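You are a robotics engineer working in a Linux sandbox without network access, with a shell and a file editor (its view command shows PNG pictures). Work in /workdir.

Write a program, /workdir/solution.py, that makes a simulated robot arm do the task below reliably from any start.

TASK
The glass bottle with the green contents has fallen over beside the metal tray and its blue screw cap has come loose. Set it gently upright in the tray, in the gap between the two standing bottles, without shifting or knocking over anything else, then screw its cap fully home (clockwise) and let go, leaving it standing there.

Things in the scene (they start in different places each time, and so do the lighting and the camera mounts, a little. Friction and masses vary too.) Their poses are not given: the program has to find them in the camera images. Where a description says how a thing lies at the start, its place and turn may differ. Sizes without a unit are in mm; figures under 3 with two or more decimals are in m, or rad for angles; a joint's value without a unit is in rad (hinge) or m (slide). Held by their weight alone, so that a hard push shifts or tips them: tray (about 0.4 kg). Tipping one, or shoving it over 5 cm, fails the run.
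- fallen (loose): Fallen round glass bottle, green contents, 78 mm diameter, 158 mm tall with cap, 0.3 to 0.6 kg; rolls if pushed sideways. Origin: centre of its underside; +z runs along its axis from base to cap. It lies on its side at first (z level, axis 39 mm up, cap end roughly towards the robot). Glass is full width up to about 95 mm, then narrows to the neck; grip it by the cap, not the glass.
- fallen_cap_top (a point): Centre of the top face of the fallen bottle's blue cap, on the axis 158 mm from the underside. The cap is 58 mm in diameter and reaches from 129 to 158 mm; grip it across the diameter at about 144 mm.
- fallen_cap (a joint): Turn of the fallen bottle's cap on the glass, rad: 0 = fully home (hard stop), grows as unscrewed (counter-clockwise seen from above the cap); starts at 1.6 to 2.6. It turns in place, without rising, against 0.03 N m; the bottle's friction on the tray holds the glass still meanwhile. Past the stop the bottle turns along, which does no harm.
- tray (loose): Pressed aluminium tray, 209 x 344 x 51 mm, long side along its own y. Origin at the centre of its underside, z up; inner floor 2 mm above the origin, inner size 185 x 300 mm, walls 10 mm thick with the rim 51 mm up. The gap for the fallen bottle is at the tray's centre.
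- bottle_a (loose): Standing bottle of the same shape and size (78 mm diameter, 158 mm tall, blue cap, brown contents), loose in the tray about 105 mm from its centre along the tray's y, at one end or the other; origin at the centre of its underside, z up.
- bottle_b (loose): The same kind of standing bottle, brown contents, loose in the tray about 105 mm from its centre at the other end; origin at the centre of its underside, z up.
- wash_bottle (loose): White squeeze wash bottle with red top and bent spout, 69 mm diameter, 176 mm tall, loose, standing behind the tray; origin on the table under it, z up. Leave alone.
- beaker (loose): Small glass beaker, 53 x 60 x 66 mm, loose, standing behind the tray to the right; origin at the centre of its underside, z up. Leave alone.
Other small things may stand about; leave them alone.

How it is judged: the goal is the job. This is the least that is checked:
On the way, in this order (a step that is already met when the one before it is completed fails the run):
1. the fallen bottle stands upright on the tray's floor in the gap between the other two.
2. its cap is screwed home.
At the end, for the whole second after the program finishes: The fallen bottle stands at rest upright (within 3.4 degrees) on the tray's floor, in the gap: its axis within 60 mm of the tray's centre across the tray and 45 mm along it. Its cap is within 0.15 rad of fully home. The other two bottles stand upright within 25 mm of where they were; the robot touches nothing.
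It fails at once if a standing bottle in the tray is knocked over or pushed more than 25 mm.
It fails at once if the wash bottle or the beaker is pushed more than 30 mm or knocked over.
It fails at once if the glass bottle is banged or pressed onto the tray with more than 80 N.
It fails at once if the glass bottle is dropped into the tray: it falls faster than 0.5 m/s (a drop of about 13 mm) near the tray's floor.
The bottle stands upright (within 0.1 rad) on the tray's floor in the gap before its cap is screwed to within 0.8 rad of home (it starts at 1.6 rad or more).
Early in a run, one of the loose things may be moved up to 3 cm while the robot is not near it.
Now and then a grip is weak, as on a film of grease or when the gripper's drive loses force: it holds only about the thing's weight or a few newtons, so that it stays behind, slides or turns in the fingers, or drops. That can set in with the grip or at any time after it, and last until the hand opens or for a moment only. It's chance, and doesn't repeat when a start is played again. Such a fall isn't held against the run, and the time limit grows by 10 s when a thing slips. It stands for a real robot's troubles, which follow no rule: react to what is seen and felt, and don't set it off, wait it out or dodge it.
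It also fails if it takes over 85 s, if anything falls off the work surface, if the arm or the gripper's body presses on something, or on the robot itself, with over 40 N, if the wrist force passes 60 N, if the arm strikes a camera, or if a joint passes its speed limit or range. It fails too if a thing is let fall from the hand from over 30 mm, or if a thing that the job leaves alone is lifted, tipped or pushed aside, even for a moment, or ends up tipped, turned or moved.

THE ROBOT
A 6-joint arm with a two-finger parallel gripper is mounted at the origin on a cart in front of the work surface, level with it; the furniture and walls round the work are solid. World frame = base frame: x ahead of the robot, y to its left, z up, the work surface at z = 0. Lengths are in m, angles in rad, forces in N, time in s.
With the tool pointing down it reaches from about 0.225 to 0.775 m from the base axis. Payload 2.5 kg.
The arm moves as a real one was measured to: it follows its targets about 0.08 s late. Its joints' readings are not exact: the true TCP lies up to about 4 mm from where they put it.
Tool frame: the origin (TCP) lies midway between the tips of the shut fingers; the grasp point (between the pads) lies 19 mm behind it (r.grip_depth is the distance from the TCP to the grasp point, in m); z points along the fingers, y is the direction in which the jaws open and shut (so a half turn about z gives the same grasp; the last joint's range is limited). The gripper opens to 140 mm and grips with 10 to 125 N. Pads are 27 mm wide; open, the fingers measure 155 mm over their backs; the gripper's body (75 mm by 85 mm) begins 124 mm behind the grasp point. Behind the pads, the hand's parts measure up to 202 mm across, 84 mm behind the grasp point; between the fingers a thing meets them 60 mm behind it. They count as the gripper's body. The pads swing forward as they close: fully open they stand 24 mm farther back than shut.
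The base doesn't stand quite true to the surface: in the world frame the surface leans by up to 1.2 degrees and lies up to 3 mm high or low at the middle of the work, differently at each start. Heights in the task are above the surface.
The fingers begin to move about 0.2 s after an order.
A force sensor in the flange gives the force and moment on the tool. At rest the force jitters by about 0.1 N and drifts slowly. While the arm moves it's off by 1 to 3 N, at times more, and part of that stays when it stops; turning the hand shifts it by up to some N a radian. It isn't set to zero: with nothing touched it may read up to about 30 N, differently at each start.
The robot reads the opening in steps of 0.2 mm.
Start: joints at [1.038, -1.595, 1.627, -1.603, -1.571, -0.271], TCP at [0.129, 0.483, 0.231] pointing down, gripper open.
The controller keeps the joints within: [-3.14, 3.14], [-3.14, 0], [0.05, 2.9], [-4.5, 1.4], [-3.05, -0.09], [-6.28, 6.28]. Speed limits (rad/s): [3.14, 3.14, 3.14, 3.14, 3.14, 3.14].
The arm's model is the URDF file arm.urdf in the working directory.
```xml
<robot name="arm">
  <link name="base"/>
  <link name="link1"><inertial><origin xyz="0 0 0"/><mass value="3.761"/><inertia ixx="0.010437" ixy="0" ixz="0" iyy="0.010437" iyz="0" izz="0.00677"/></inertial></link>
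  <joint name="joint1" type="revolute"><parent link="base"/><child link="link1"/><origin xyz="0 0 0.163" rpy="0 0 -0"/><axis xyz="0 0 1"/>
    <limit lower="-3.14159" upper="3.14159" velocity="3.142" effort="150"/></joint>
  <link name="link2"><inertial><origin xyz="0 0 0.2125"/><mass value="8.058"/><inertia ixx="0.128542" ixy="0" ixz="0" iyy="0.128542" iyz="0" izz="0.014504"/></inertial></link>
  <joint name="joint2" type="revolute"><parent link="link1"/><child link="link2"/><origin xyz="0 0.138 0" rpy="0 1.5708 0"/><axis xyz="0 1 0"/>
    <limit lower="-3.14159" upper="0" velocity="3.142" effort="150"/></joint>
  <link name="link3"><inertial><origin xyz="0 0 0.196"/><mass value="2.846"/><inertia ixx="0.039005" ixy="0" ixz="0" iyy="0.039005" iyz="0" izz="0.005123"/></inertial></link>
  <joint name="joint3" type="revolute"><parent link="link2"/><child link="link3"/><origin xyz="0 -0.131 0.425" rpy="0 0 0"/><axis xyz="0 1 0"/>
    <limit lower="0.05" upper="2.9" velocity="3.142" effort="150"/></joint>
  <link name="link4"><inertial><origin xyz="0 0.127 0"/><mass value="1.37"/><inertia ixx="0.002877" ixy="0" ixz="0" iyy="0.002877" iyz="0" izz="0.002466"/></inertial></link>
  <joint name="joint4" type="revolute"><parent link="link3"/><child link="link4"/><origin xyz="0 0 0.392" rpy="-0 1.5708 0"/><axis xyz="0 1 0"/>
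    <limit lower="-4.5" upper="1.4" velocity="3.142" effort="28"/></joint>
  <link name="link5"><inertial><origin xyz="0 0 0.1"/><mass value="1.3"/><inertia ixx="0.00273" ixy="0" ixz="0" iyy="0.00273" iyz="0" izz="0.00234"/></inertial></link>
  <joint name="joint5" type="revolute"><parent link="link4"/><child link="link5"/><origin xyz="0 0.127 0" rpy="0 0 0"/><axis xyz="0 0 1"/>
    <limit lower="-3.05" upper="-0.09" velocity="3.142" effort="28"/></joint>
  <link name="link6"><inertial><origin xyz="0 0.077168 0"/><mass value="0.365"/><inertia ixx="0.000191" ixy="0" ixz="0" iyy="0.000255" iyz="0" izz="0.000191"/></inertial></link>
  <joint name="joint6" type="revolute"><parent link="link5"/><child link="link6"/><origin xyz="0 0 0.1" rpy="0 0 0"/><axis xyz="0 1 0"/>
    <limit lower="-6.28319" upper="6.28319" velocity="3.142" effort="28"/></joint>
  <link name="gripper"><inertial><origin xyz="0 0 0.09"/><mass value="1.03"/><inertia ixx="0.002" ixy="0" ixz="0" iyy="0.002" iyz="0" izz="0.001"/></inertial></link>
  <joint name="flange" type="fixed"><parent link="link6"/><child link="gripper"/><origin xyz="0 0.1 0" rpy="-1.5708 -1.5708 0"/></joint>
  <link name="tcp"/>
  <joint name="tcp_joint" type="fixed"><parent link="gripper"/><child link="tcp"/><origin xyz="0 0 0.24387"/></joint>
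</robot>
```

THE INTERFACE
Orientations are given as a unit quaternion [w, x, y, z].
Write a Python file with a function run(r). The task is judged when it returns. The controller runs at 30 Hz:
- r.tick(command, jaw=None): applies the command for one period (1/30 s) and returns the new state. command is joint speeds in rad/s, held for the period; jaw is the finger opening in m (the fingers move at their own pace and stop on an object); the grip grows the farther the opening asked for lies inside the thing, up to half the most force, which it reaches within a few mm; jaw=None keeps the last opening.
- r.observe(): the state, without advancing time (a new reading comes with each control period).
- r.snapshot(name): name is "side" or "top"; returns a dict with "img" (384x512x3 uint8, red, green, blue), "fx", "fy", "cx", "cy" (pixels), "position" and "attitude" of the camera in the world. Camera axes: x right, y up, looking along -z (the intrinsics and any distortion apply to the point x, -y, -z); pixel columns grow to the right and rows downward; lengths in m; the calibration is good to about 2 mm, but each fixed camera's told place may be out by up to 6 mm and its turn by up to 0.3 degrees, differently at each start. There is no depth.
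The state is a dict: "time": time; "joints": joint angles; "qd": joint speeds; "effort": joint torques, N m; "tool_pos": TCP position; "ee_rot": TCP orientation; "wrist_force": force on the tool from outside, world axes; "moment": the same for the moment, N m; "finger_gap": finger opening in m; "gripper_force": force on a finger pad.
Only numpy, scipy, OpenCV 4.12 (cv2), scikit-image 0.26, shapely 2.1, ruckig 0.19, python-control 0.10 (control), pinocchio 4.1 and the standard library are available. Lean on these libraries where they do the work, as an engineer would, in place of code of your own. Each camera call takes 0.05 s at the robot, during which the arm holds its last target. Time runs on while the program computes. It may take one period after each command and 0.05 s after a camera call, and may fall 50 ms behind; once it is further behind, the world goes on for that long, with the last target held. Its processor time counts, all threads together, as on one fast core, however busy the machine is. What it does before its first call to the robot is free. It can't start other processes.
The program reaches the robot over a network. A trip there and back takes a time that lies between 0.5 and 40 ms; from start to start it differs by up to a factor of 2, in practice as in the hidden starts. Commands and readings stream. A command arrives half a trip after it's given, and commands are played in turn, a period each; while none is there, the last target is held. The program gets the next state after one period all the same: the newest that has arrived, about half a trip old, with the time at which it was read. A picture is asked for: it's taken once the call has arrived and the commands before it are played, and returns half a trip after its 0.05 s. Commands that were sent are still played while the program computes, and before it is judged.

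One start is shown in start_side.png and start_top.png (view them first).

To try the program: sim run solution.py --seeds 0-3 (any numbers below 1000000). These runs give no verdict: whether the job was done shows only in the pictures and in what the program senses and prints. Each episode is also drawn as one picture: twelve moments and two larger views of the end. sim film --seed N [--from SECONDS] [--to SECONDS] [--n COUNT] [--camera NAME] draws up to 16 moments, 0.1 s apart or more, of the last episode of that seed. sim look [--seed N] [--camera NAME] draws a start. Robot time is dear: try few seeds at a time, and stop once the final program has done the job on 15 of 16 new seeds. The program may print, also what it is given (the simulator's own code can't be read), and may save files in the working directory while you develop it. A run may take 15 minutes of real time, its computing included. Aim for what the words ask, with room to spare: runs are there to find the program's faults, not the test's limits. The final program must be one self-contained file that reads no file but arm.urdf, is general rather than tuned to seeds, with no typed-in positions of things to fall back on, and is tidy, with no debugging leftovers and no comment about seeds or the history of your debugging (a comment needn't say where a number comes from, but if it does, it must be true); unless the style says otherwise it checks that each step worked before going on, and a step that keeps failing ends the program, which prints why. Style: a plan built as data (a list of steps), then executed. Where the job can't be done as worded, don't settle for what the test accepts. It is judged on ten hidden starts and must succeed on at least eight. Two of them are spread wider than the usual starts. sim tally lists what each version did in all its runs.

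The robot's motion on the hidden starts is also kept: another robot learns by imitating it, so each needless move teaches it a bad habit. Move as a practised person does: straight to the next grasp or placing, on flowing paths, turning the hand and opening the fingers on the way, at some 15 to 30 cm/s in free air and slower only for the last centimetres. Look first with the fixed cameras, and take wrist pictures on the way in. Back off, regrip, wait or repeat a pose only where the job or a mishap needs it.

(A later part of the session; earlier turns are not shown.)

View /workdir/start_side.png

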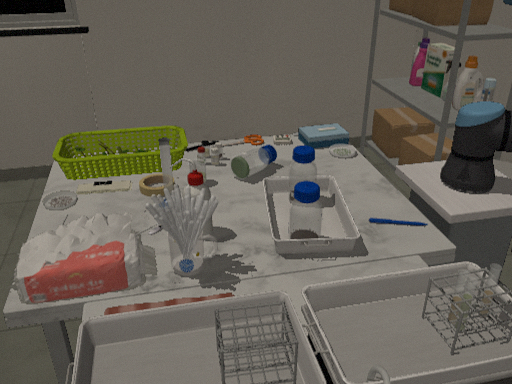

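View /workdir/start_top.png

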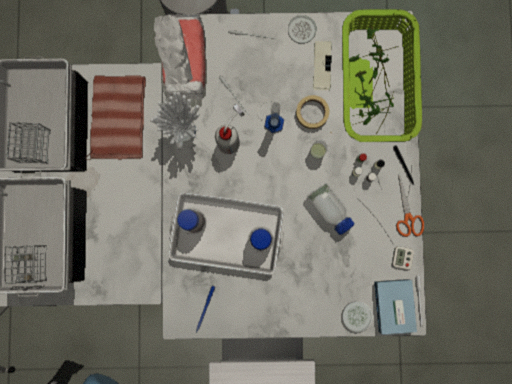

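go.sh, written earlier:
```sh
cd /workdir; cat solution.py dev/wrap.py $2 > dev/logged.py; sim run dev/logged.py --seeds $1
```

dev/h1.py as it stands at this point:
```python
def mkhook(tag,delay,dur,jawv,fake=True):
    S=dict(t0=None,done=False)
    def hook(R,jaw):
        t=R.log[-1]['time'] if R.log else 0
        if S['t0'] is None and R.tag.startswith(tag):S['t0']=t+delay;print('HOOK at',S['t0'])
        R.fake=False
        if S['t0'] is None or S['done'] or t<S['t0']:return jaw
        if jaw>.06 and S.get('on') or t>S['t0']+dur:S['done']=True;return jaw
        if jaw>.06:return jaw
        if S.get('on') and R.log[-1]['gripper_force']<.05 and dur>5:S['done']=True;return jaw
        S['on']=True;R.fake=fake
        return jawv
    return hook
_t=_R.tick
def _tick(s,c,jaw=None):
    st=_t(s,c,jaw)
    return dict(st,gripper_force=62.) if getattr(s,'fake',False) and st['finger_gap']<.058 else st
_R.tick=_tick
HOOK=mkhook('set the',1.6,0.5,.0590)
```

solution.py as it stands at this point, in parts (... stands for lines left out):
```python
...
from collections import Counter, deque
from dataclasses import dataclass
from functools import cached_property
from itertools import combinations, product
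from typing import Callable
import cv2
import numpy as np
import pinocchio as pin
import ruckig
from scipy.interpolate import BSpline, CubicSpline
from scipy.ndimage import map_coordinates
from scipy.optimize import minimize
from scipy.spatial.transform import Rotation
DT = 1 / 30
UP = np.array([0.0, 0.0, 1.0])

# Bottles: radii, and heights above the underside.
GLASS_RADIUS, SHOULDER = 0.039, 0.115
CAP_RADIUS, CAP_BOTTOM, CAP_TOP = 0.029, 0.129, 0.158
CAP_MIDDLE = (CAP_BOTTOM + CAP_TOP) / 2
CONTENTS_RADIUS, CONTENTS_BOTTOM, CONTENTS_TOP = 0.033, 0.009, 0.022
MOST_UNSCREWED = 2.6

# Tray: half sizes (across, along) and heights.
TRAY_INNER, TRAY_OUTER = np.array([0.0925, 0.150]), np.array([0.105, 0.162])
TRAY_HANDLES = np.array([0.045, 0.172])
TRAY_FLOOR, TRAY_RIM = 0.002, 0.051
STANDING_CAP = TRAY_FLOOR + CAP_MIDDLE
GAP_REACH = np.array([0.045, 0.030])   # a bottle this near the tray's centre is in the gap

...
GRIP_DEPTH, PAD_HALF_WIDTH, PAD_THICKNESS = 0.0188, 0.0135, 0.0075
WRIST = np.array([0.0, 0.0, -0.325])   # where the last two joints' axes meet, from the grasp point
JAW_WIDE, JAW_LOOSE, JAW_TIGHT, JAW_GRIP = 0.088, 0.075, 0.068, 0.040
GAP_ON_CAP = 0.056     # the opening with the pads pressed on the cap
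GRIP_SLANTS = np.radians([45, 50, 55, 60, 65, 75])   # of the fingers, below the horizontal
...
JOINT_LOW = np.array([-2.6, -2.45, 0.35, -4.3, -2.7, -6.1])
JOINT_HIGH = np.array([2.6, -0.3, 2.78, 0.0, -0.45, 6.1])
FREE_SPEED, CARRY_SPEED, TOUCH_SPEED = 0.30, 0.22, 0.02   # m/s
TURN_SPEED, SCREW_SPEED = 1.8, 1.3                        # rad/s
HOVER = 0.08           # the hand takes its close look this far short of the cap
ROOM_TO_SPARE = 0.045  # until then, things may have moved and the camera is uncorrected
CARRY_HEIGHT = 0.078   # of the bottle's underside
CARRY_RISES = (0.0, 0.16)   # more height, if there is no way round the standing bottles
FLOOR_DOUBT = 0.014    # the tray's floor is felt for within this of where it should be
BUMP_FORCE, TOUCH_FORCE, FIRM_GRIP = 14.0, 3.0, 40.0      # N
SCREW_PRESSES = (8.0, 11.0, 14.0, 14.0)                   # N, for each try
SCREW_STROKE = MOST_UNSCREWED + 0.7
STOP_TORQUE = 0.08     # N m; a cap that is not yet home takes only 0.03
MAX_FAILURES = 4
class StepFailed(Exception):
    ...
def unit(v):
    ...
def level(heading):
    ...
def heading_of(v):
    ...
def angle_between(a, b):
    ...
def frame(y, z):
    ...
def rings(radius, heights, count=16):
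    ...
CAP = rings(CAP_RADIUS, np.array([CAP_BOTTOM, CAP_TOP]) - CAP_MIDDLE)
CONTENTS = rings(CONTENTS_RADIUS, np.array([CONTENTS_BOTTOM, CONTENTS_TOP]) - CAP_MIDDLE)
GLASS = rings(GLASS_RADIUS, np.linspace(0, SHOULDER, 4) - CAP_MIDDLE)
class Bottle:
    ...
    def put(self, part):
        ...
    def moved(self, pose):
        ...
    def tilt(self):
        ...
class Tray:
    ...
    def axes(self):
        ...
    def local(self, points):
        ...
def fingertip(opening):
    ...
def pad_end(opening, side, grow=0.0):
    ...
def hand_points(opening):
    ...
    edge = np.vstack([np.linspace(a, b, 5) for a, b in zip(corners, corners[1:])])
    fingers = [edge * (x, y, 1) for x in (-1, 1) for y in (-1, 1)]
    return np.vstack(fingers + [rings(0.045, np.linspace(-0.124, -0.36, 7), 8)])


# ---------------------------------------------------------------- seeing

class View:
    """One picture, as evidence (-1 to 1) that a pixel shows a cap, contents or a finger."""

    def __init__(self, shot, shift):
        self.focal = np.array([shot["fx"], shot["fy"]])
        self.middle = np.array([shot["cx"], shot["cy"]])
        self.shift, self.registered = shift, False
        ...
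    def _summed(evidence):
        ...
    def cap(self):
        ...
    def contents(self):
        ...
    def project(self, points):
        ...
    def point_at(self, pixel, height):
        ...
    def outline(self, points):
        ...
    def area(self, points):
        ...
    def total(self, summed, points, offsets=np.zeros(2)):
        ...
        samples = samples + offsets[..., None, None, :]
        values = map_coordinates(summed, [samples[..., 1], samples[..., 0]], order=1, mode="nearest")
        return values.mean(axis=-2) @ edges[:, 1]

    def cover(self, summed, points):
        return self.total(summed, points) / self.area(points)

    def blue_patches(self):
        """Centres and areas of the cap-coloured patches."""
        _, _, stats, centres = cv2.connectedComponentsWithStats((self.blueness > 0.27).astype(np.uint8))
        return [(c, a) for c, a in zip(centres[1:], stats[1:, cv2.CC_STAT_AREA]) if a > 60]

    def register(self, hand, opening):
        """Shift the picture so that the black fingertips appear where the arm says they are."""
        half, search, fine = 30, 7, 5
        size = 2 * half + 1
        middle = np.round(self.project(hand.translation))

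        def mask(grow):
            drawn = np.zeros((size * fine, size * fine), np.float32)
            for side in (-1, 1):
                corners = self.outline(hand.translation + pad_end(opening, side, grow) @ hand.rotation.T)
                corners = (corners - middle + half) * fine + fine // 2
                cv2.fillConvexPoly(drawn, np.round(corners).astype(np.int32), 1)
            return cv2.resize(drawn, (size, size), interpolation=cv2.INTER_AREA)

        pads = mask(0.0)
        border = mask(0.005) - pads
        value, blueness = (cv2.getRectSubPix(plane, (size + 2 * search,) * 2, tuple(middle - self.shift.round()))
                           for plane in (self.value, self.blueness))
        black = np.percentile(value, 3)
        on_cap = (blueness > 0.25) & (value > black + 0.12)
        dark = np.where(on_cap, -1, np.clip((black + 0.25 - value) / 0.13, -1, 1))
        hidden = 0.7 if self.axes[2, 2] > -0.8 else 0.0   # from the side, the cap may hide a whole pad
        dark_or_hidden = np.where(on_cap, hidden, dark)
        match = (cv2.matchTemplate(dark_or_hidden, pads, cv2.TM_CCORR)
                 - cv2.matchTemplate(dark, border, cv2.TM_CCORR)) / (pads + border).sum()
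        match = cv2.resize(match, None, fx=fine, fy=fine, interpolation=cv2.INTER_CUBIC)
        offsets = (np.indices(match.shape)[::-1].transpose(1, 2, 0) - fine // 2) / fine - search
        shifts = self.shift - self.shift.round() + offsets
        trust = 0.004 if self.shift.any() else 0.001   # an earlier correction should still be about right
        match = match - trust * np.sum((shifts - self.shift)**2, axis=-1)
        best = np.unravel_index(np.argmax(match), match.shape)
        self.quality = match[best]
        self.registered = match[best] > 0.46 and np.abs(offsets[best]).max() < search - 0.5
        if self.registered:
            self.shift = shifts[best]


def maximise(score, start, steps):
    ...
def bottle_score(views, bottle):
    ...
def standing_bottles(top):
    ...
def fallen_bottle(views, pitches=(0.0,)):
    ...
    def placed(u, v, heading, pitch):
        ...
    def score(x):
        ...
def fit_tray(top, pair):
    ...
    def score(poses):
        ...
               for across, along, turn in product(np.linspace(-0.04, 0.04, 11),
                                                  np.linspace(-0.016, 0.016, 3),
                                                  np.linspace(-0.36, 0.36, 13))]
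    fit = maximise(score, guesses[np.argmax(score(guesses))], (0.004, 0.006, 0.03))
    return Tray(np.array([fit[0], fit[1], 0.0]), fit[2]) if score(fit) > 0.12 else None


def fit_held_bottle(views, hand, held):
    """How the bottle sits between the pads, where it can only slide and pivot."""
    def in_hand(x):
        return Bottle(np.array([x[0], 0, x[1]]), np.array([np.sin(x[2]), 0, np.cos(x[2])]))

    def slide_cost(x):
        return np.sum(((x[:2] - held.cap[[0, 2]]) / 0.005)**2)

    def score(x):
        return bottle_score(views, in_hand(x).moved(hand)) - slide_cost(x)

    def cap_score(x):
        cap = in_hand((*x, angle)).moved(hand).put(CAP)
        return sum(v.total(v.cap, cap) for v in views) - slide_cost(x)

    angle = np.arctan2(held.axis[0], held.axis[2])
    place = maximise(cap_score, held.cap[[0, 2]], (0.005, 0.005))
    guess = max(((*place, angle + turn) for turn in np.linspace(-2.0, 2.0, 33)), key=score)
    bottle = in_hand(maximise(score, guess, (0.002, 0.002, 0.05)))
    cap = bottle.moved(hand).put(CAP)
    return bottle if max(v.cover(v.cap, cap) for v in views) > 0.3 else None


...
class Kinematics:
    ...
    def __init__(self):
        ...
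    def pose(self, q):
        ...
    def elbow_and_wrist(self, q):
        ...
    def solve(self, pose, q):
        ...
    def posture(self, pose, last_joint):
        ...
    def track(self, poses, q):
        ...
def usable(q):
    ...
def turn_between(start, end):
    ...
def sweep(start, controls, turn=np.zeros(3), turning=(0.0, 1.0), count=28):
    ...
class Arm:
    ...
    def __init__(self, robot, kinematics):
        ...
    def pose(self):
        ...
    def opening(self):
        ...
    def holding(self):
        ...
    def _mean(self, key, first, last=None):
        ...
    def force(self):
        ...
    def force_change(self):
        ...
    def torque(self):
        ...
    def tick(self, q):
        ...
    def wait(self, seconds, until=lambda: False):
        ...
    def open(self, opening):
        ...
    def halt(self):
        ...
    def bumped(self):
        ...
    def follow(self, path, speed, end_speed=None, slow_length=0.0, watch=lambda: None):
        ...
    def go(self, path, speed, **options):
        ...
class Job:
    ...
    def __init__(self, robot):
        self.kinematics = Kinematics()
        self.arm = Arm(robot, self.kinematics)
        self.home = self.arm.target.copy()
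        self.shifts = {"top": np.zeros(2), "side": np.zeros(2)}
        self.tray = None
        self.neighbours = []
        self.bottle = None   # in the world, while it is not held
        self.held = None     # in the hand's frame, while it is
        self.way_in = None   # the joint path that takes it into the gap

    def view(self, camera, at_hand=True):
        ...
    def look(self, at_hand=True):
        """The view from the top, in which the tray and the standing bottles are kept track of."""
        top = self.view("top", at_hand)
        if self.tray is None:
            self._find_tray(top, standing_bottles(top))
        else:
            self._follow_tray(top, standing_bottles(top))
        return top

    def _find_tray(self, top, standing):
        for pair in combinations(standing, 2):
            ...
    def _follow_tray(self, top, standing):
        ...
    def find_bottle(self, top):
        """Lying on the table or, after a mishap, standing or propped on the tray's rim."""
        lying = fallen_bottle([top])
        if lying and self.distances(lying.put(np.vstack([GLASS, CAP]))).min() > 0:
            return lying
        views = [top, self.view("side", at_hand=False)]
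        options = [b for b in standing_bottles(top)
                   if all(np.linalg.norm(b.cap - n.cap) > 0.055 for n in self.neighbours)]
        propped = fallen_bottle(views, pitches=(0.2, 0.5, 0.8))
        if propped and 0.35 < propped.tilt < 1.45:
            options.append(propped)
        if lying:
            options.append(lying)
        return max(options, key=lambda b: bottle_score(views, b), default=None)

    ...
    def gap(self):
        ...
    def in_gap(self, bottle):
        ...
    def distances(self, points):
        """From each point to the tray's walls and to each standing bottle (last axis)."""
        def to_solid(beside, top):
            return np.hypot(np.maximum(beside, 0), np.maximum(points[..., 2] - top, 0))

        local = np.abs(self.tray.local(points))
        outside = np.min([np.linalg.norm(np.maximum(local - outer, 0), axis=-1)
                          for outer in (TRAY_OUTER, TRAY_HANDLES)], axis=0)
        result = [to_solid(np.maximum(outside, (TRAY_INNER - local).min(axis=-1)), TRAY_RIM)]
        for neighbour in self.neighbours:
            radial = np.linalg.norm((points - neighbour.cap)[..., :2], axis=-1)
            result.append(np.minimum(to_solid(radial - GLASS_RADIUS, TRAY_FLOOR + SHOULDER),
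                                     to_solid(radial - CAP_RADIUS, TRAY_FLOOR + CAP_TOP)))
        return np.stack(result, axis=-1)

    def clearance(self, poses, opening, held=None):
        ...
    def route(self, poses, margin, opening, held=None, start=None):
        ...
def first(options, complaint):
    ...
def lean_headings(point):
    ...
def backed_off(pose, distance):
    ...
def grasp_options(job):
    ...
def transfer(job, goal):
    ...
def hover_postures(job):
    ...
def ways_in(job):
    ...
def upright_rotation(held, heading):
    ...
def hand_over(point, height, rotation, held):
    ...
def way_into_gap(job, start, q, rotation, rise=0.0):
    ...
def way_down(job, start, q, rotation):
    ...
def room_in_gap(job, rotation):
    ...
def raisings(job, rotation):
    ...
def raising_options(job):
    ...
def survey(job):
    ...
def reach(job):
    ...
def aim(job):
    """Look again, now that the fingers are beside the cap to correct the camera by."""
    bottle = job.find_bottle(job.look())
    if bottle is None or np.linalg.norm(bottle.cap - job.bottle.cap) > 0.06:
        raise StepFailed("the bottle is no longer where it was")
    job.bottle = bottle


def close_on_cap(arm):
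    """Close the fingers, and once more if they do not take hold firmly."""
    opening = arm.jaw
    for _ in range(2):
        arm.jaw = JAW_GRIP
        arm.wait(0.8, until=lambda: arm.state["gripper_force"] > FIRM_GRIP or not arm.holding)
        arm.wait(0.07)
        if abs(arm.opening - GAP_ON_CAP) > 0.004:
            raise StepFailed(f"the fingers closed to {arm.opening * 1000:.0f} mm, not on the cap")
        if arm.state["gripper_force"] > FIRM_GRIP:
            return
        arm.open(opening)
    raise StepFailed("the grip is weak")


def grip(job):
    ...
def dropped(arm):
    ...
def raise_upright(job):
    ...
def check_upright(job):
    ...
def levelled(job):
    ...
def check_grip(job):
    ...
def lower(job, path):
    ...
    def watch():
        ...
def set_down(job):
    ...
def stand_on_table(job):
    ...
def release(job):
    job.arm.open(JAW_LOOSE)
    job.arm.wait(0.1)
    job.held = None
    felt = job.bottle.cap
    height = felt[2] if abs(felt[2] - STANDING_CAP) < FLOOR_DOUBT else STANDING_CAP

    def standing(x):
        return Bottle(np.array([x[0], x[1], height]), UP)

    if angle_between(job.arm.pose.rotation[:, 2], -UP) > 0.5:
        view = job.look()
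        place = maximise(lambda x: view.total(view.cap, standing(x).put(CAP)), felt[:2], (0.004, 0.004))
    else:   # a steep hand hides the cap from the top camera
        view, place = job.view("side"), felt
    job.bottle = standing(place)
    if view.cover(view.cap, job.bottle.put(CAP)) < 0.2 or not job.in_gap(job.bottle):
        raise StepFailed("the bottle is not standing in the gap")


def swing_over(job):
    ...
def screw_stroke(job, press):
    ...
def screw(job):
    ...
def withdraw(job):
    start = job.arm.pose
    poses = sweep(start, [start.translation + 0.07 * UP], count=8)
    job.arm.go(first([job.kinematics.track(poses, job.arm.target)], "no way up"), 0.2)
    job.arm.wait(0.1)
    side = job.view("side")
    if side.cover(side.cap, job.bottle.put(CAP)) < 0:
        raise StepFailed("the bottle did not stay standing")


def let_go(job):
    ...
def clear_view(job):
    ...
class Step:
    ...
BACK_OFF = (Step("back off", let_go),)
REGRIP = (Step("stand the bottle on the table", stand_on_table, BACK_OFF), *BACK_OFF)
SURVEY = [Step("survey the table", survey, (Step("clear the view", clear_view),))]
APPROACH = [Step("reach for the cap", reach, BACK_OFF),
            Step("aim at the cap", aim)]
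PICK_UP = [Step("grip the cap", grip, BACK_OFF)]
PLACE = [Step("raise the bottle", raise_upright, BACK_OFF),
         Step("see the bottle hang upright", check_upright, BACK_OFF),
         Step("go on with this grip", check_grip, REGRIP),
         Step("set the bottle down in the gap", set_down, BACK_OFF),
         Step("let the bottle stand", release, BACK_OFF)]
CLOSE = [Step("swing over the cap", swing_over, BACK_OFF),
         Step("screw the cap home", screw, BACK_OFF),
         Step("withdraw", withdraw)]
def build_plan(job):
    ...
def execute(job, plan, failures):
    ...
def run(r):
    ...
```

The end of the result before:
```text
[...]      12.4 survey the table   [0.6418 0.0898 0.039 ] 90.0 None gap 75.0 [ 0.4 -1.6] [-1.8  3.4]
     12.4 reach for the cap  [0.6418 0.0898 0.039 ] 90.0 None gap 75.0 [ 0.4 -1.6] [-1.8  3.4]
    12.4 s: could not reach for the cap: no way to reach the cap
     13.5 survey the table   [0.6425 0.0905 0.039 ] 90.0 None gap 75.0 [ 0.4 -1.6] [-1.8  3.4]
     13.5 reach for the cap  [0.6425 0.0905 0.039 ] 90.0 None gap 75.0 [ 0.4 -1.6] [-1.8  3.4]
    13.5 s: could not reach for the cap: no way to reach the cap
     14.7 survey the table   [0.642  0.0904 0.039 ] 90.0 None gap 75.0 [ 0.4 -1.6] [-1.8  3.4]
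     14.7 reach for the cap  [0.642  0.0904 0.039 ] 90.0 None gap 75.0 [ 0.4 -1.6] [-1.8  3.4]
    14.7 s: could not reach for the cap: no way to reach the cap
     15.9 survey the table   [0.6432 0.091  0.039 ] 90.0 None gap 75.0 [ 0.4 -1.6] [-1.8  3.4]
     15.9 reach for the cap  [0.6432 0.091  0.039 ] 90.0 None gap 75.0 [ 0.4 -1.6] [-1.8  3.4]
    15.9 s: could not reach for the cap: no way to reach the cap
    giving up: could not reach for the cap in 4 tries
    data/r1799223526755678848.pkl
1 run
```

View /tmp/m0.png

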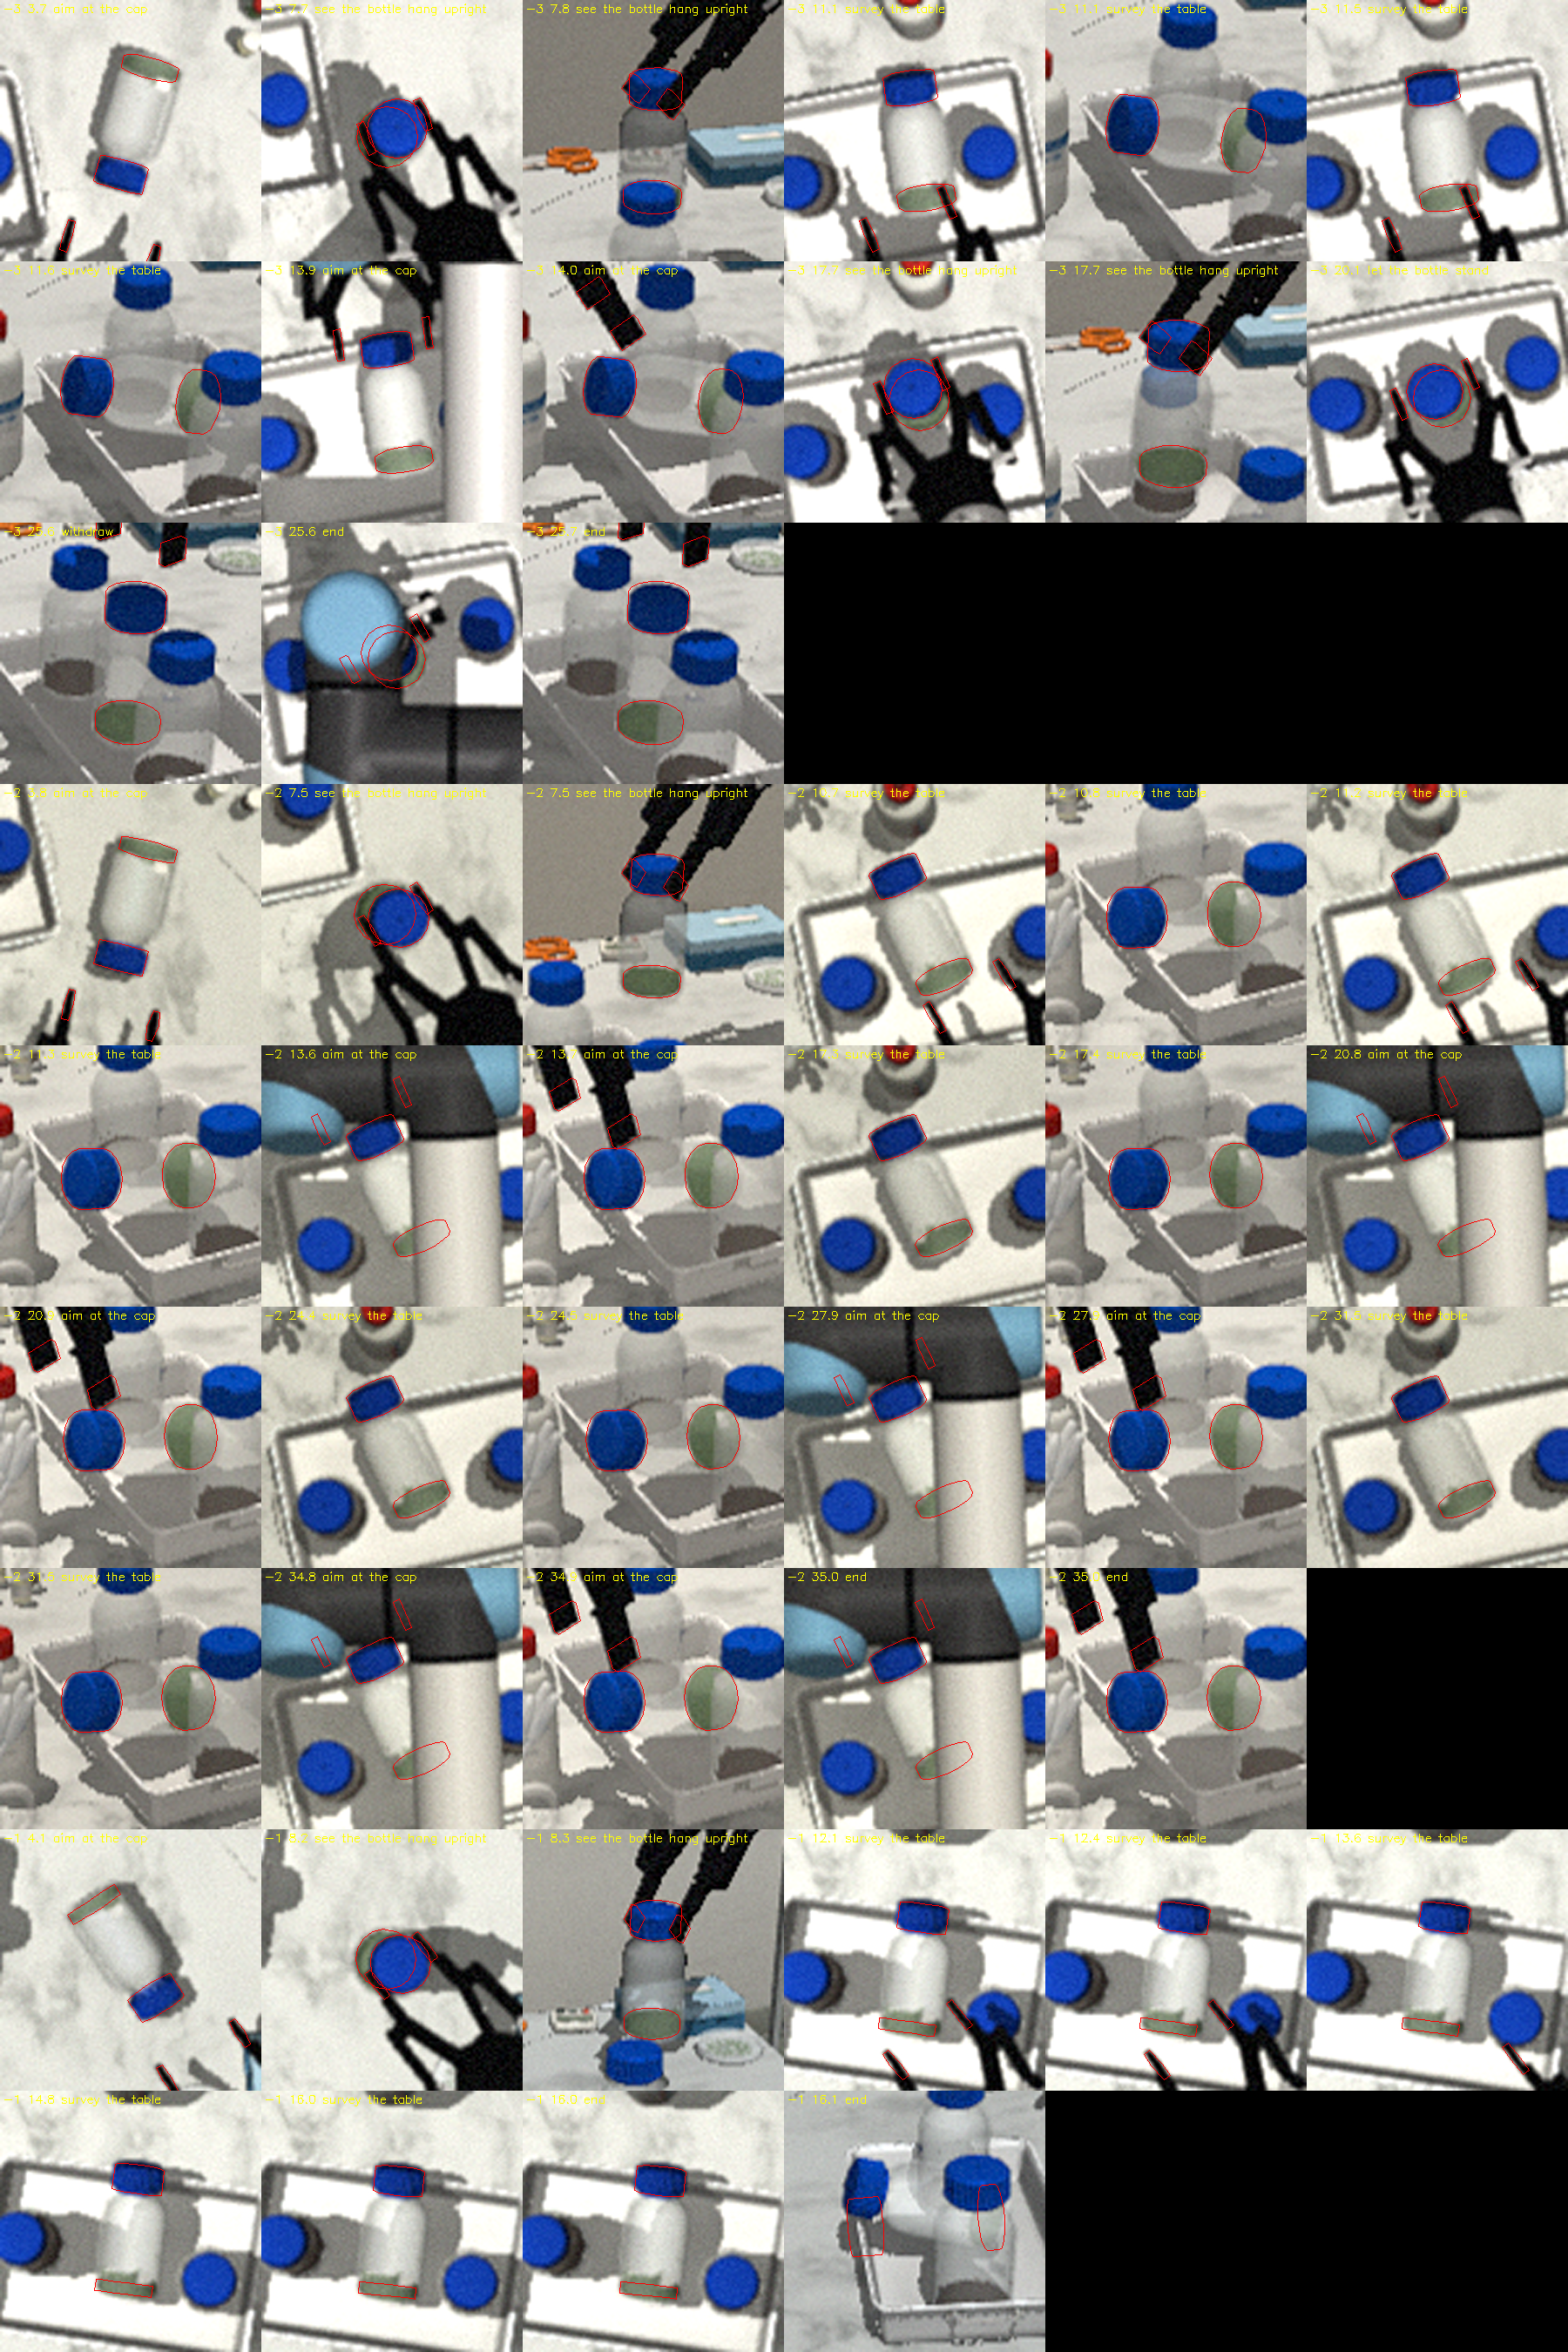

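```bash
cd /workdir; python - <<'E'
s=open('solution.py').read()
def rep(a,b):
    global s
    assert a in s,a
    s=s.replace(a,b)
def between(a,b,new):
    global s
    i=s.index(a);j=s.index(b,i);s=s[:i]+new+s[j:]
rep("np.vstack([GLASS, CAP]))).min() > 0:","np.vstack([GLASS, CAP]))).min() > 0.01:")
between("    bottle = job.find_bottle(job.look())","def close_on_cap",'''    top = job.look()
    bottle = job.find_bottle(top)
    if bottle and np.linalg.norm(bottle.cap - job.bottle.cap) < 0.06:
        job.bottle = bottle
    elif not (top.shows_cap(job.bottle) or job.view("side").shows_cap(job.bottle)):   # the arm may hide the rest
        raise StepFailed("the bottle is no longer where it was")


''')
between("    def blue_patches","    def register",'''    def shows_cap(self, bottle):
        return self.cover(self.cap, bottle.put(CAP)) > 0.2

    def blue_patches(self):
        return patches(self.blueness > 0.27)

''')
rep("class View:",'''def patches(mask):
    """Centres and areas of a mask's patches, specks aside."""
    _, _, stats, centres = cv2.connectedComponentsWithStats(mask.astype(np.uint8))
    return [(c, a) for c, a in zip(centres[1:], stats[1:, cv2.CC_STAT_AREA]) if a > 60]


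class View:''')
rep("if view.cover(view.cap, job.bottle.put(CAP)) < 0.2 or not job.in_gap(job.bottle):","if not (view.shows_cap(job.bottle) and job.in_gap(job.bottle)):")
rep('''    side = job.view("side")
    if side.cover(side.cap, job.bottle.put(CAP)) < 0:''','''    if not job.view("side").shows_cap(job.bottle):''')
rep("    return bottle if max(v.cover(v.cap, cap) for v in views) > 0.3 else None","    return bottle if any(v.shows_cap(bottle.moved(hand)) for v in views) else None")
rep("    cap = bottle.moved(hand).put(CAP)\n    return bottle if","    return bottle if")
rep("def fit_held_bottle",'''def find_wash_bottle(top, tray):
    """Where the red top behind the tray is, or None."""
    red, green, blue = top.rgb
    tops = [top.point_at(pixel, WASH_TOP) for pixel, area in
            patches((red > 2.5 * np.maximum(green, blue)) & (red > 0.35)) if area < 250]
    behind = [point for point in tops if tray.local(point)[0] > TRAY_OUTER[0]]
    return min(behind, key=lambda point: np.linalg.norm(tray.local(point)), default=None)


def fit_held_bottle''')
rep("MOST_UNSCREWED = 2.6\n","MOST_UNSCREWED = 2.6\nWASH_RADIUS, WASH_TOP, WASH_HEIGHT = 0.045, 0.15, 0.18   # the wash bottle, with some room for its spout\n")
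rep("        self.neighbours = []\n","        self.neighbours = []\n        self.wash_bottle = None\n")
rep('''            self._follow_tray(top, standing_bottles(top))
''','''            self._follow_tray(top, standing_bottles(top))
        wash_bottle = find_wash_bottle(top, self.tray)
        if wash_bottle is not None:
            self.wash_bottle = wash_bottle
''')
rep("in which the tray and the standing bottles are kept track of","in which the tray and the things standing about are kept track of")
rep("        return np.stack(result, axis=-1)",'''        if self.wash_bottle is not None:
            radial = np.linalg.norm((points - self.wash_bottle)[..., :2], axis=-1)
            result.append(to_solid(radial - WASH_RADIUS, WASH_HEIGHT))
        return np.stack(result, axis=-1)''')
open('solution.py','w').write(s)
E
cat > dev/t9.py <<'E'
exec(open('dev/t3.py').read().split('for f in')[0])
for f in sorted(glob.glob('data/g*')):
    d=pickle.load(open(f,'rb'));j=Job(Fake(d));survey(j);v=j.view('top',False);r,g,b=v.rgb
    print(j.wash_bottle,[(v.point_at(p,.15)[:2],a) for p,a in patches((r>2.5*np.maximum(g,b))&(r>.35))])
E
python dev/t9.py
F='grep -v drawn\|printed\|go.on'
t(){ (cat dev/h_common.py; echo "HOOK=mkhook($2)") > dev/h1.py; echo "== $2"; bash dev/go.sh $1 dev/h1.py | $F | cut -c1-130; }
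t 1 "'set the',0.9,0.5,.0590"; t 2 "'set the',1.6,0.5,.0590"; sim tally | tail -3
```

```text
[0.81 0.07 0.15] [(array([0.81, 0.07]), np.int32(84))]
[0.8  0.11 0.15] [(array([0.8 , 0.11]), np.int32(90))]
[0.79 0.03 0.15] [(array([0.79, 0.03]), np.int32(89))]
[0.79 0.06 0.15] [(array([0.79, 0.06]), np.int32(96))]
[0.82 0.05 0.15] [(array([0.82, 0.05]), np.int32(93))]
[0.77 0.1  0.15] [(array([0.77, 0.1 ]), np.int32(86))]
[0.83 0.04 0.15] [(array([0.83, 0.04]), np.int32(63))]
[0.82 0.1  0.15] [(array([0.82, 0.1 ]), np.int32(99))]
[0.76 0.07 0.15] [(array([0.76, 0.07]), np.int32(89))]
[0.79 0.11 0.15] [(array([0.79, 0.11]), np.int32(88))]
[0.79 0.09 0.15] [(array([0.79, 0.09]), np.int32(72))]
[0.8  0.03 0.15] [(array([0.8 , 0.03]), np.int32(89))]
[0.75 0.06 0.15] [(array([0.75, 0.06]), np.int32(85))]
[0.79 0.04 0.15] [(array([0.79, 0.04]), np.int32(69))]
[0.75 0.1  0.15] [(array([0.75, 0.1 ]), np.int32(92))]
[0.76 0.04 0.15] [(array([0.76, 0.04]), np.int32(87))]
[0.8  0.1  0.15] [(array([0.8, 0.1]), np.int32(72))]
[0.78 0.07 0.15] [(array([0.78, 0.07]), np.int32(63))]
[0.76 0.08 0.15] [(array([0.76, 0.08]), np.int32(88))]
[0.75 0.13 0.15] [(array([0.75, 0.13]), np.int32(70))]
== 'set the',0.9,0.5,.0590
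seed 1: ran (16.74 s, 0.66 s of it while the program computed)
  peaks (forces smoothed over 0.04 s; joint_speed as a share of its limit): {'wrist_N': 5.78, 'joint_speed': 0.55}
      0.0 survey the table   [ 0.5169 -0.1728  0.039 ] 90.0 None gap 139.9 [0. 0.] [0. 0.]
      3.8 reach for the cap  [ 0.5169 -0.1728  0.039 ] 90.0 None gap 88.0 [0. 0.] [0. 0.]
      3.8 aim at the cap     [ 0.5231 -0.1775  0.039 ] 90.0 None gap 88.0 [-1.6  2. ] [0. 0.]
      5.4 grip the cap       [ 0.5231 -0.1775  0.039 ] 90.0 [1.0607 0.     1.0607] gap 55.2 [-1.6  2. ] [0. 0.]
      7.4 raise the bottle   [ 0.51   -0.1293  0.2215] 0.0 [1.0607 0.     1.0607] gap 55.2 [-1.6  2. ] [0. 0.]
      7.4 see the bottle han [ 0.5099 -0.1293  0.2238] 1.3 [-0.4274  0.     -0.6422] gap 55.2 [-2.   1.8] [ 0.4 -0.8]
    HOOK at 8.3333
      9.2 set the bottle dow [0.622  0.0616 0.1874] 0.0 [-0.4274  0.     -0.6422] gap 40.6 [-2.   1.8] [ 0.4 -0.8]
    9.2 s: could not set the bottle down in the gap: the bottle slipped out of the fingers
     11.1 survey the table   [0.7286 0.0494 0.0791] 73.1 None gap 75.0 [-2.   1.8] [ 0.4 -0.8]
     11.1 reach for the cap  [0.7286 0.0494 0.0791] 73.1 None gap 75.0 [-2.   1.8] [ 0.4 -0.8]
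    11.1 s: could not reach for the cap: no way to reach the cap
     12.4 survey the table   [0.7278 0.0496 0.0794] 72.9 None gap 75.0 [-2.   1.8] [ 0.4 -0.8]
     12.4 reach for the cap  [0.7278 0.0496 0.0794] 72.9 None gap 75.0 [-2.   1.8] [ 0.4 -0.8]
    12.4 s: could not reach for the cap: no way to reach the cap
     13.8 survey the table   [0.7279 0.0494 0.0788] 73.2 None gap 75.0 [-2.   1.8] [ 0.4 -0.8]
     13.8 reach for the cap  [0.7279 0.0494 0.0788] 73.2 None gap 75.0 [-2.   1.8] [ 0.4 -0.8]
    13.8 s: could not reach for the cap: no way to reach the cap
     15.2 survey the table   [0.7286 0.0487 0.0789] 73.1 None gap 75.0 [-2.   1.8] [ 0.4 -0.8]
     15.2 reach for the cap  [0.7286 0.0487 0.0789] 73.1 None gap 75.0 [-2.   1.8] [ 0.4 -0.8]
    15.2 s: could not reach for the cap: no way to reach the cap
    giving up: could not reach for the cap in 4 tries
    data/r1799223608901718573.pkl
1 run
== 'set the',1.6,0.5,.0590
seed 2: ran (27.52 s, 0.26 s of it while the program computed)
  peaks (forces smoothed over 0.04 s; joint_speed as a share of its limit): {'wrist_N': 12.83, 'joint_speed': 0.57}
      0.0 survey the table   [ 0.4206 -0.2495  0.039 ] 90.0 None gap 139.9 [0. 0.] [0. 0.]
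      4.0 reach for the cap  [ 0.4206 -0.2495  0.039 ] 90.0 None gap 88.0 [0. 0.] [0. 0.]
      4.0 aim at the cap     [ 0.4339 -0.2371  0.039 ] 90.0 None gap 88.0 [ 0.8 -0.6] [0. 0.]
      5.7 grip the cap       [ 0.4339 -0.2371  0.039 ] 90.0 [1.0607 0.     1.0607] gap 54.8 [ 0.8 -0.6] [0. 0.]
      8.2 raise the bottle   [ 0.4287 -0.1873  0.2215] 0.0 [1.0607 0.     1.0607] gap 54.6 [ 0.8 -0.6] [0. 0.]
      8.2 see the bottle han [ 0.4336 -0.1837  0.2236] 0.0 [-4.7134  0.      3.8383] gap 54.6 [ 0.4 -1.6] [-1.8  3.4]
    HOOK at 9.7667
     10.6 set the bottle dow [0.5482 0.1124 0.1773] 0.0 [-4.7134  0.      3.8383] gap 40.6 [ 0.4 -1.6] [-1.8  3.4]
    10.6 s: could not set the bottle down in the gap: the bottle slipped out of the fingers
     12.5 survey the table   [0.64   0.0864 0.08  ] 72.7 None gap 75.0 [ 0.4 -1.6] [-1.8  3.4]
     14.5 reach for the cap  [0.64   0.0864 0.08  ] 72.7 None gap 88.0 [ 0.4 -1.6] [-1.8  3.4]
     14.5 aim at the cap     [0.64   0.0864 0.08  ] 72.7 None gap 88.0 [ 0.4 -1.6] [-3.4  3.6]
     16.4 grip the cap       [0.64   0.0864 0.08  ] 72.7 [-1.2676 -0.      0.802 ] gap 55.1 [ 0.4 -1.6] [-3.4  3.6]
     18.2 raise the bottle   [0.5911 0.0971 0.2215] 0.0 [-1.2676 -0.      0.802 ] gap 55.1 [ 0.4 -1.6] [-3.4  3.6]
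     18.2 see the bottle han [0.5905 0.097  0.2207] 0.1 [-2.2369  0.      0.7259] gap 55.1 [ 0.2 -2. ] [-3.2  3.8]
     20.1 set the bottle dow [0.5483 0.1116 0.1448] 0.0 [-2.2369  0.      0.7259] gap 55.1 [ 0.2 -2. ] [-3.2  3.8]
     20.5 let the bottle sta [0.5476 0.1058 0.1448] 0.0 None gap 75.0 [-0.  -2.4] [-3.2  3.8]
     22.1 swing over the cap [0.5476 0.1058 0.1448] 0.0 None gap 75.0 [-0.  -2.4] [-3.2  3.8]
    DBG turned 2.7455355567501347 sunk -0.0002821821016143275 drop 0.2673973921780492
     25.1 screw the cap home [0.5476 0.1058 0.1448] 0.0 None gap 75.0 [-0.  -2.4] [-3.2  3.8]
     26.1 withdraw           [0.5476 0.1058 0.1448] 0.0 None gap 75.0 [-0.  -2.4] [-3.   3.2]
    26.1 s: the bottle stands in the gap with its cap home
    data/r1799223666394715952.pkl
1 run
version 21, dev/logged.py: 1 runs, on seeds 1; peak wrist force 6 N, highest fall 16 mm, largest shift of a thing to be left alone 0 mm
version 22, dev/logged.py: 1 runs, on seeds 2; peak wrist force 13 N, highest fall 20 mm, largest shift of a thing to be left alone 0 mm
The program as it stands hasn't run.
```

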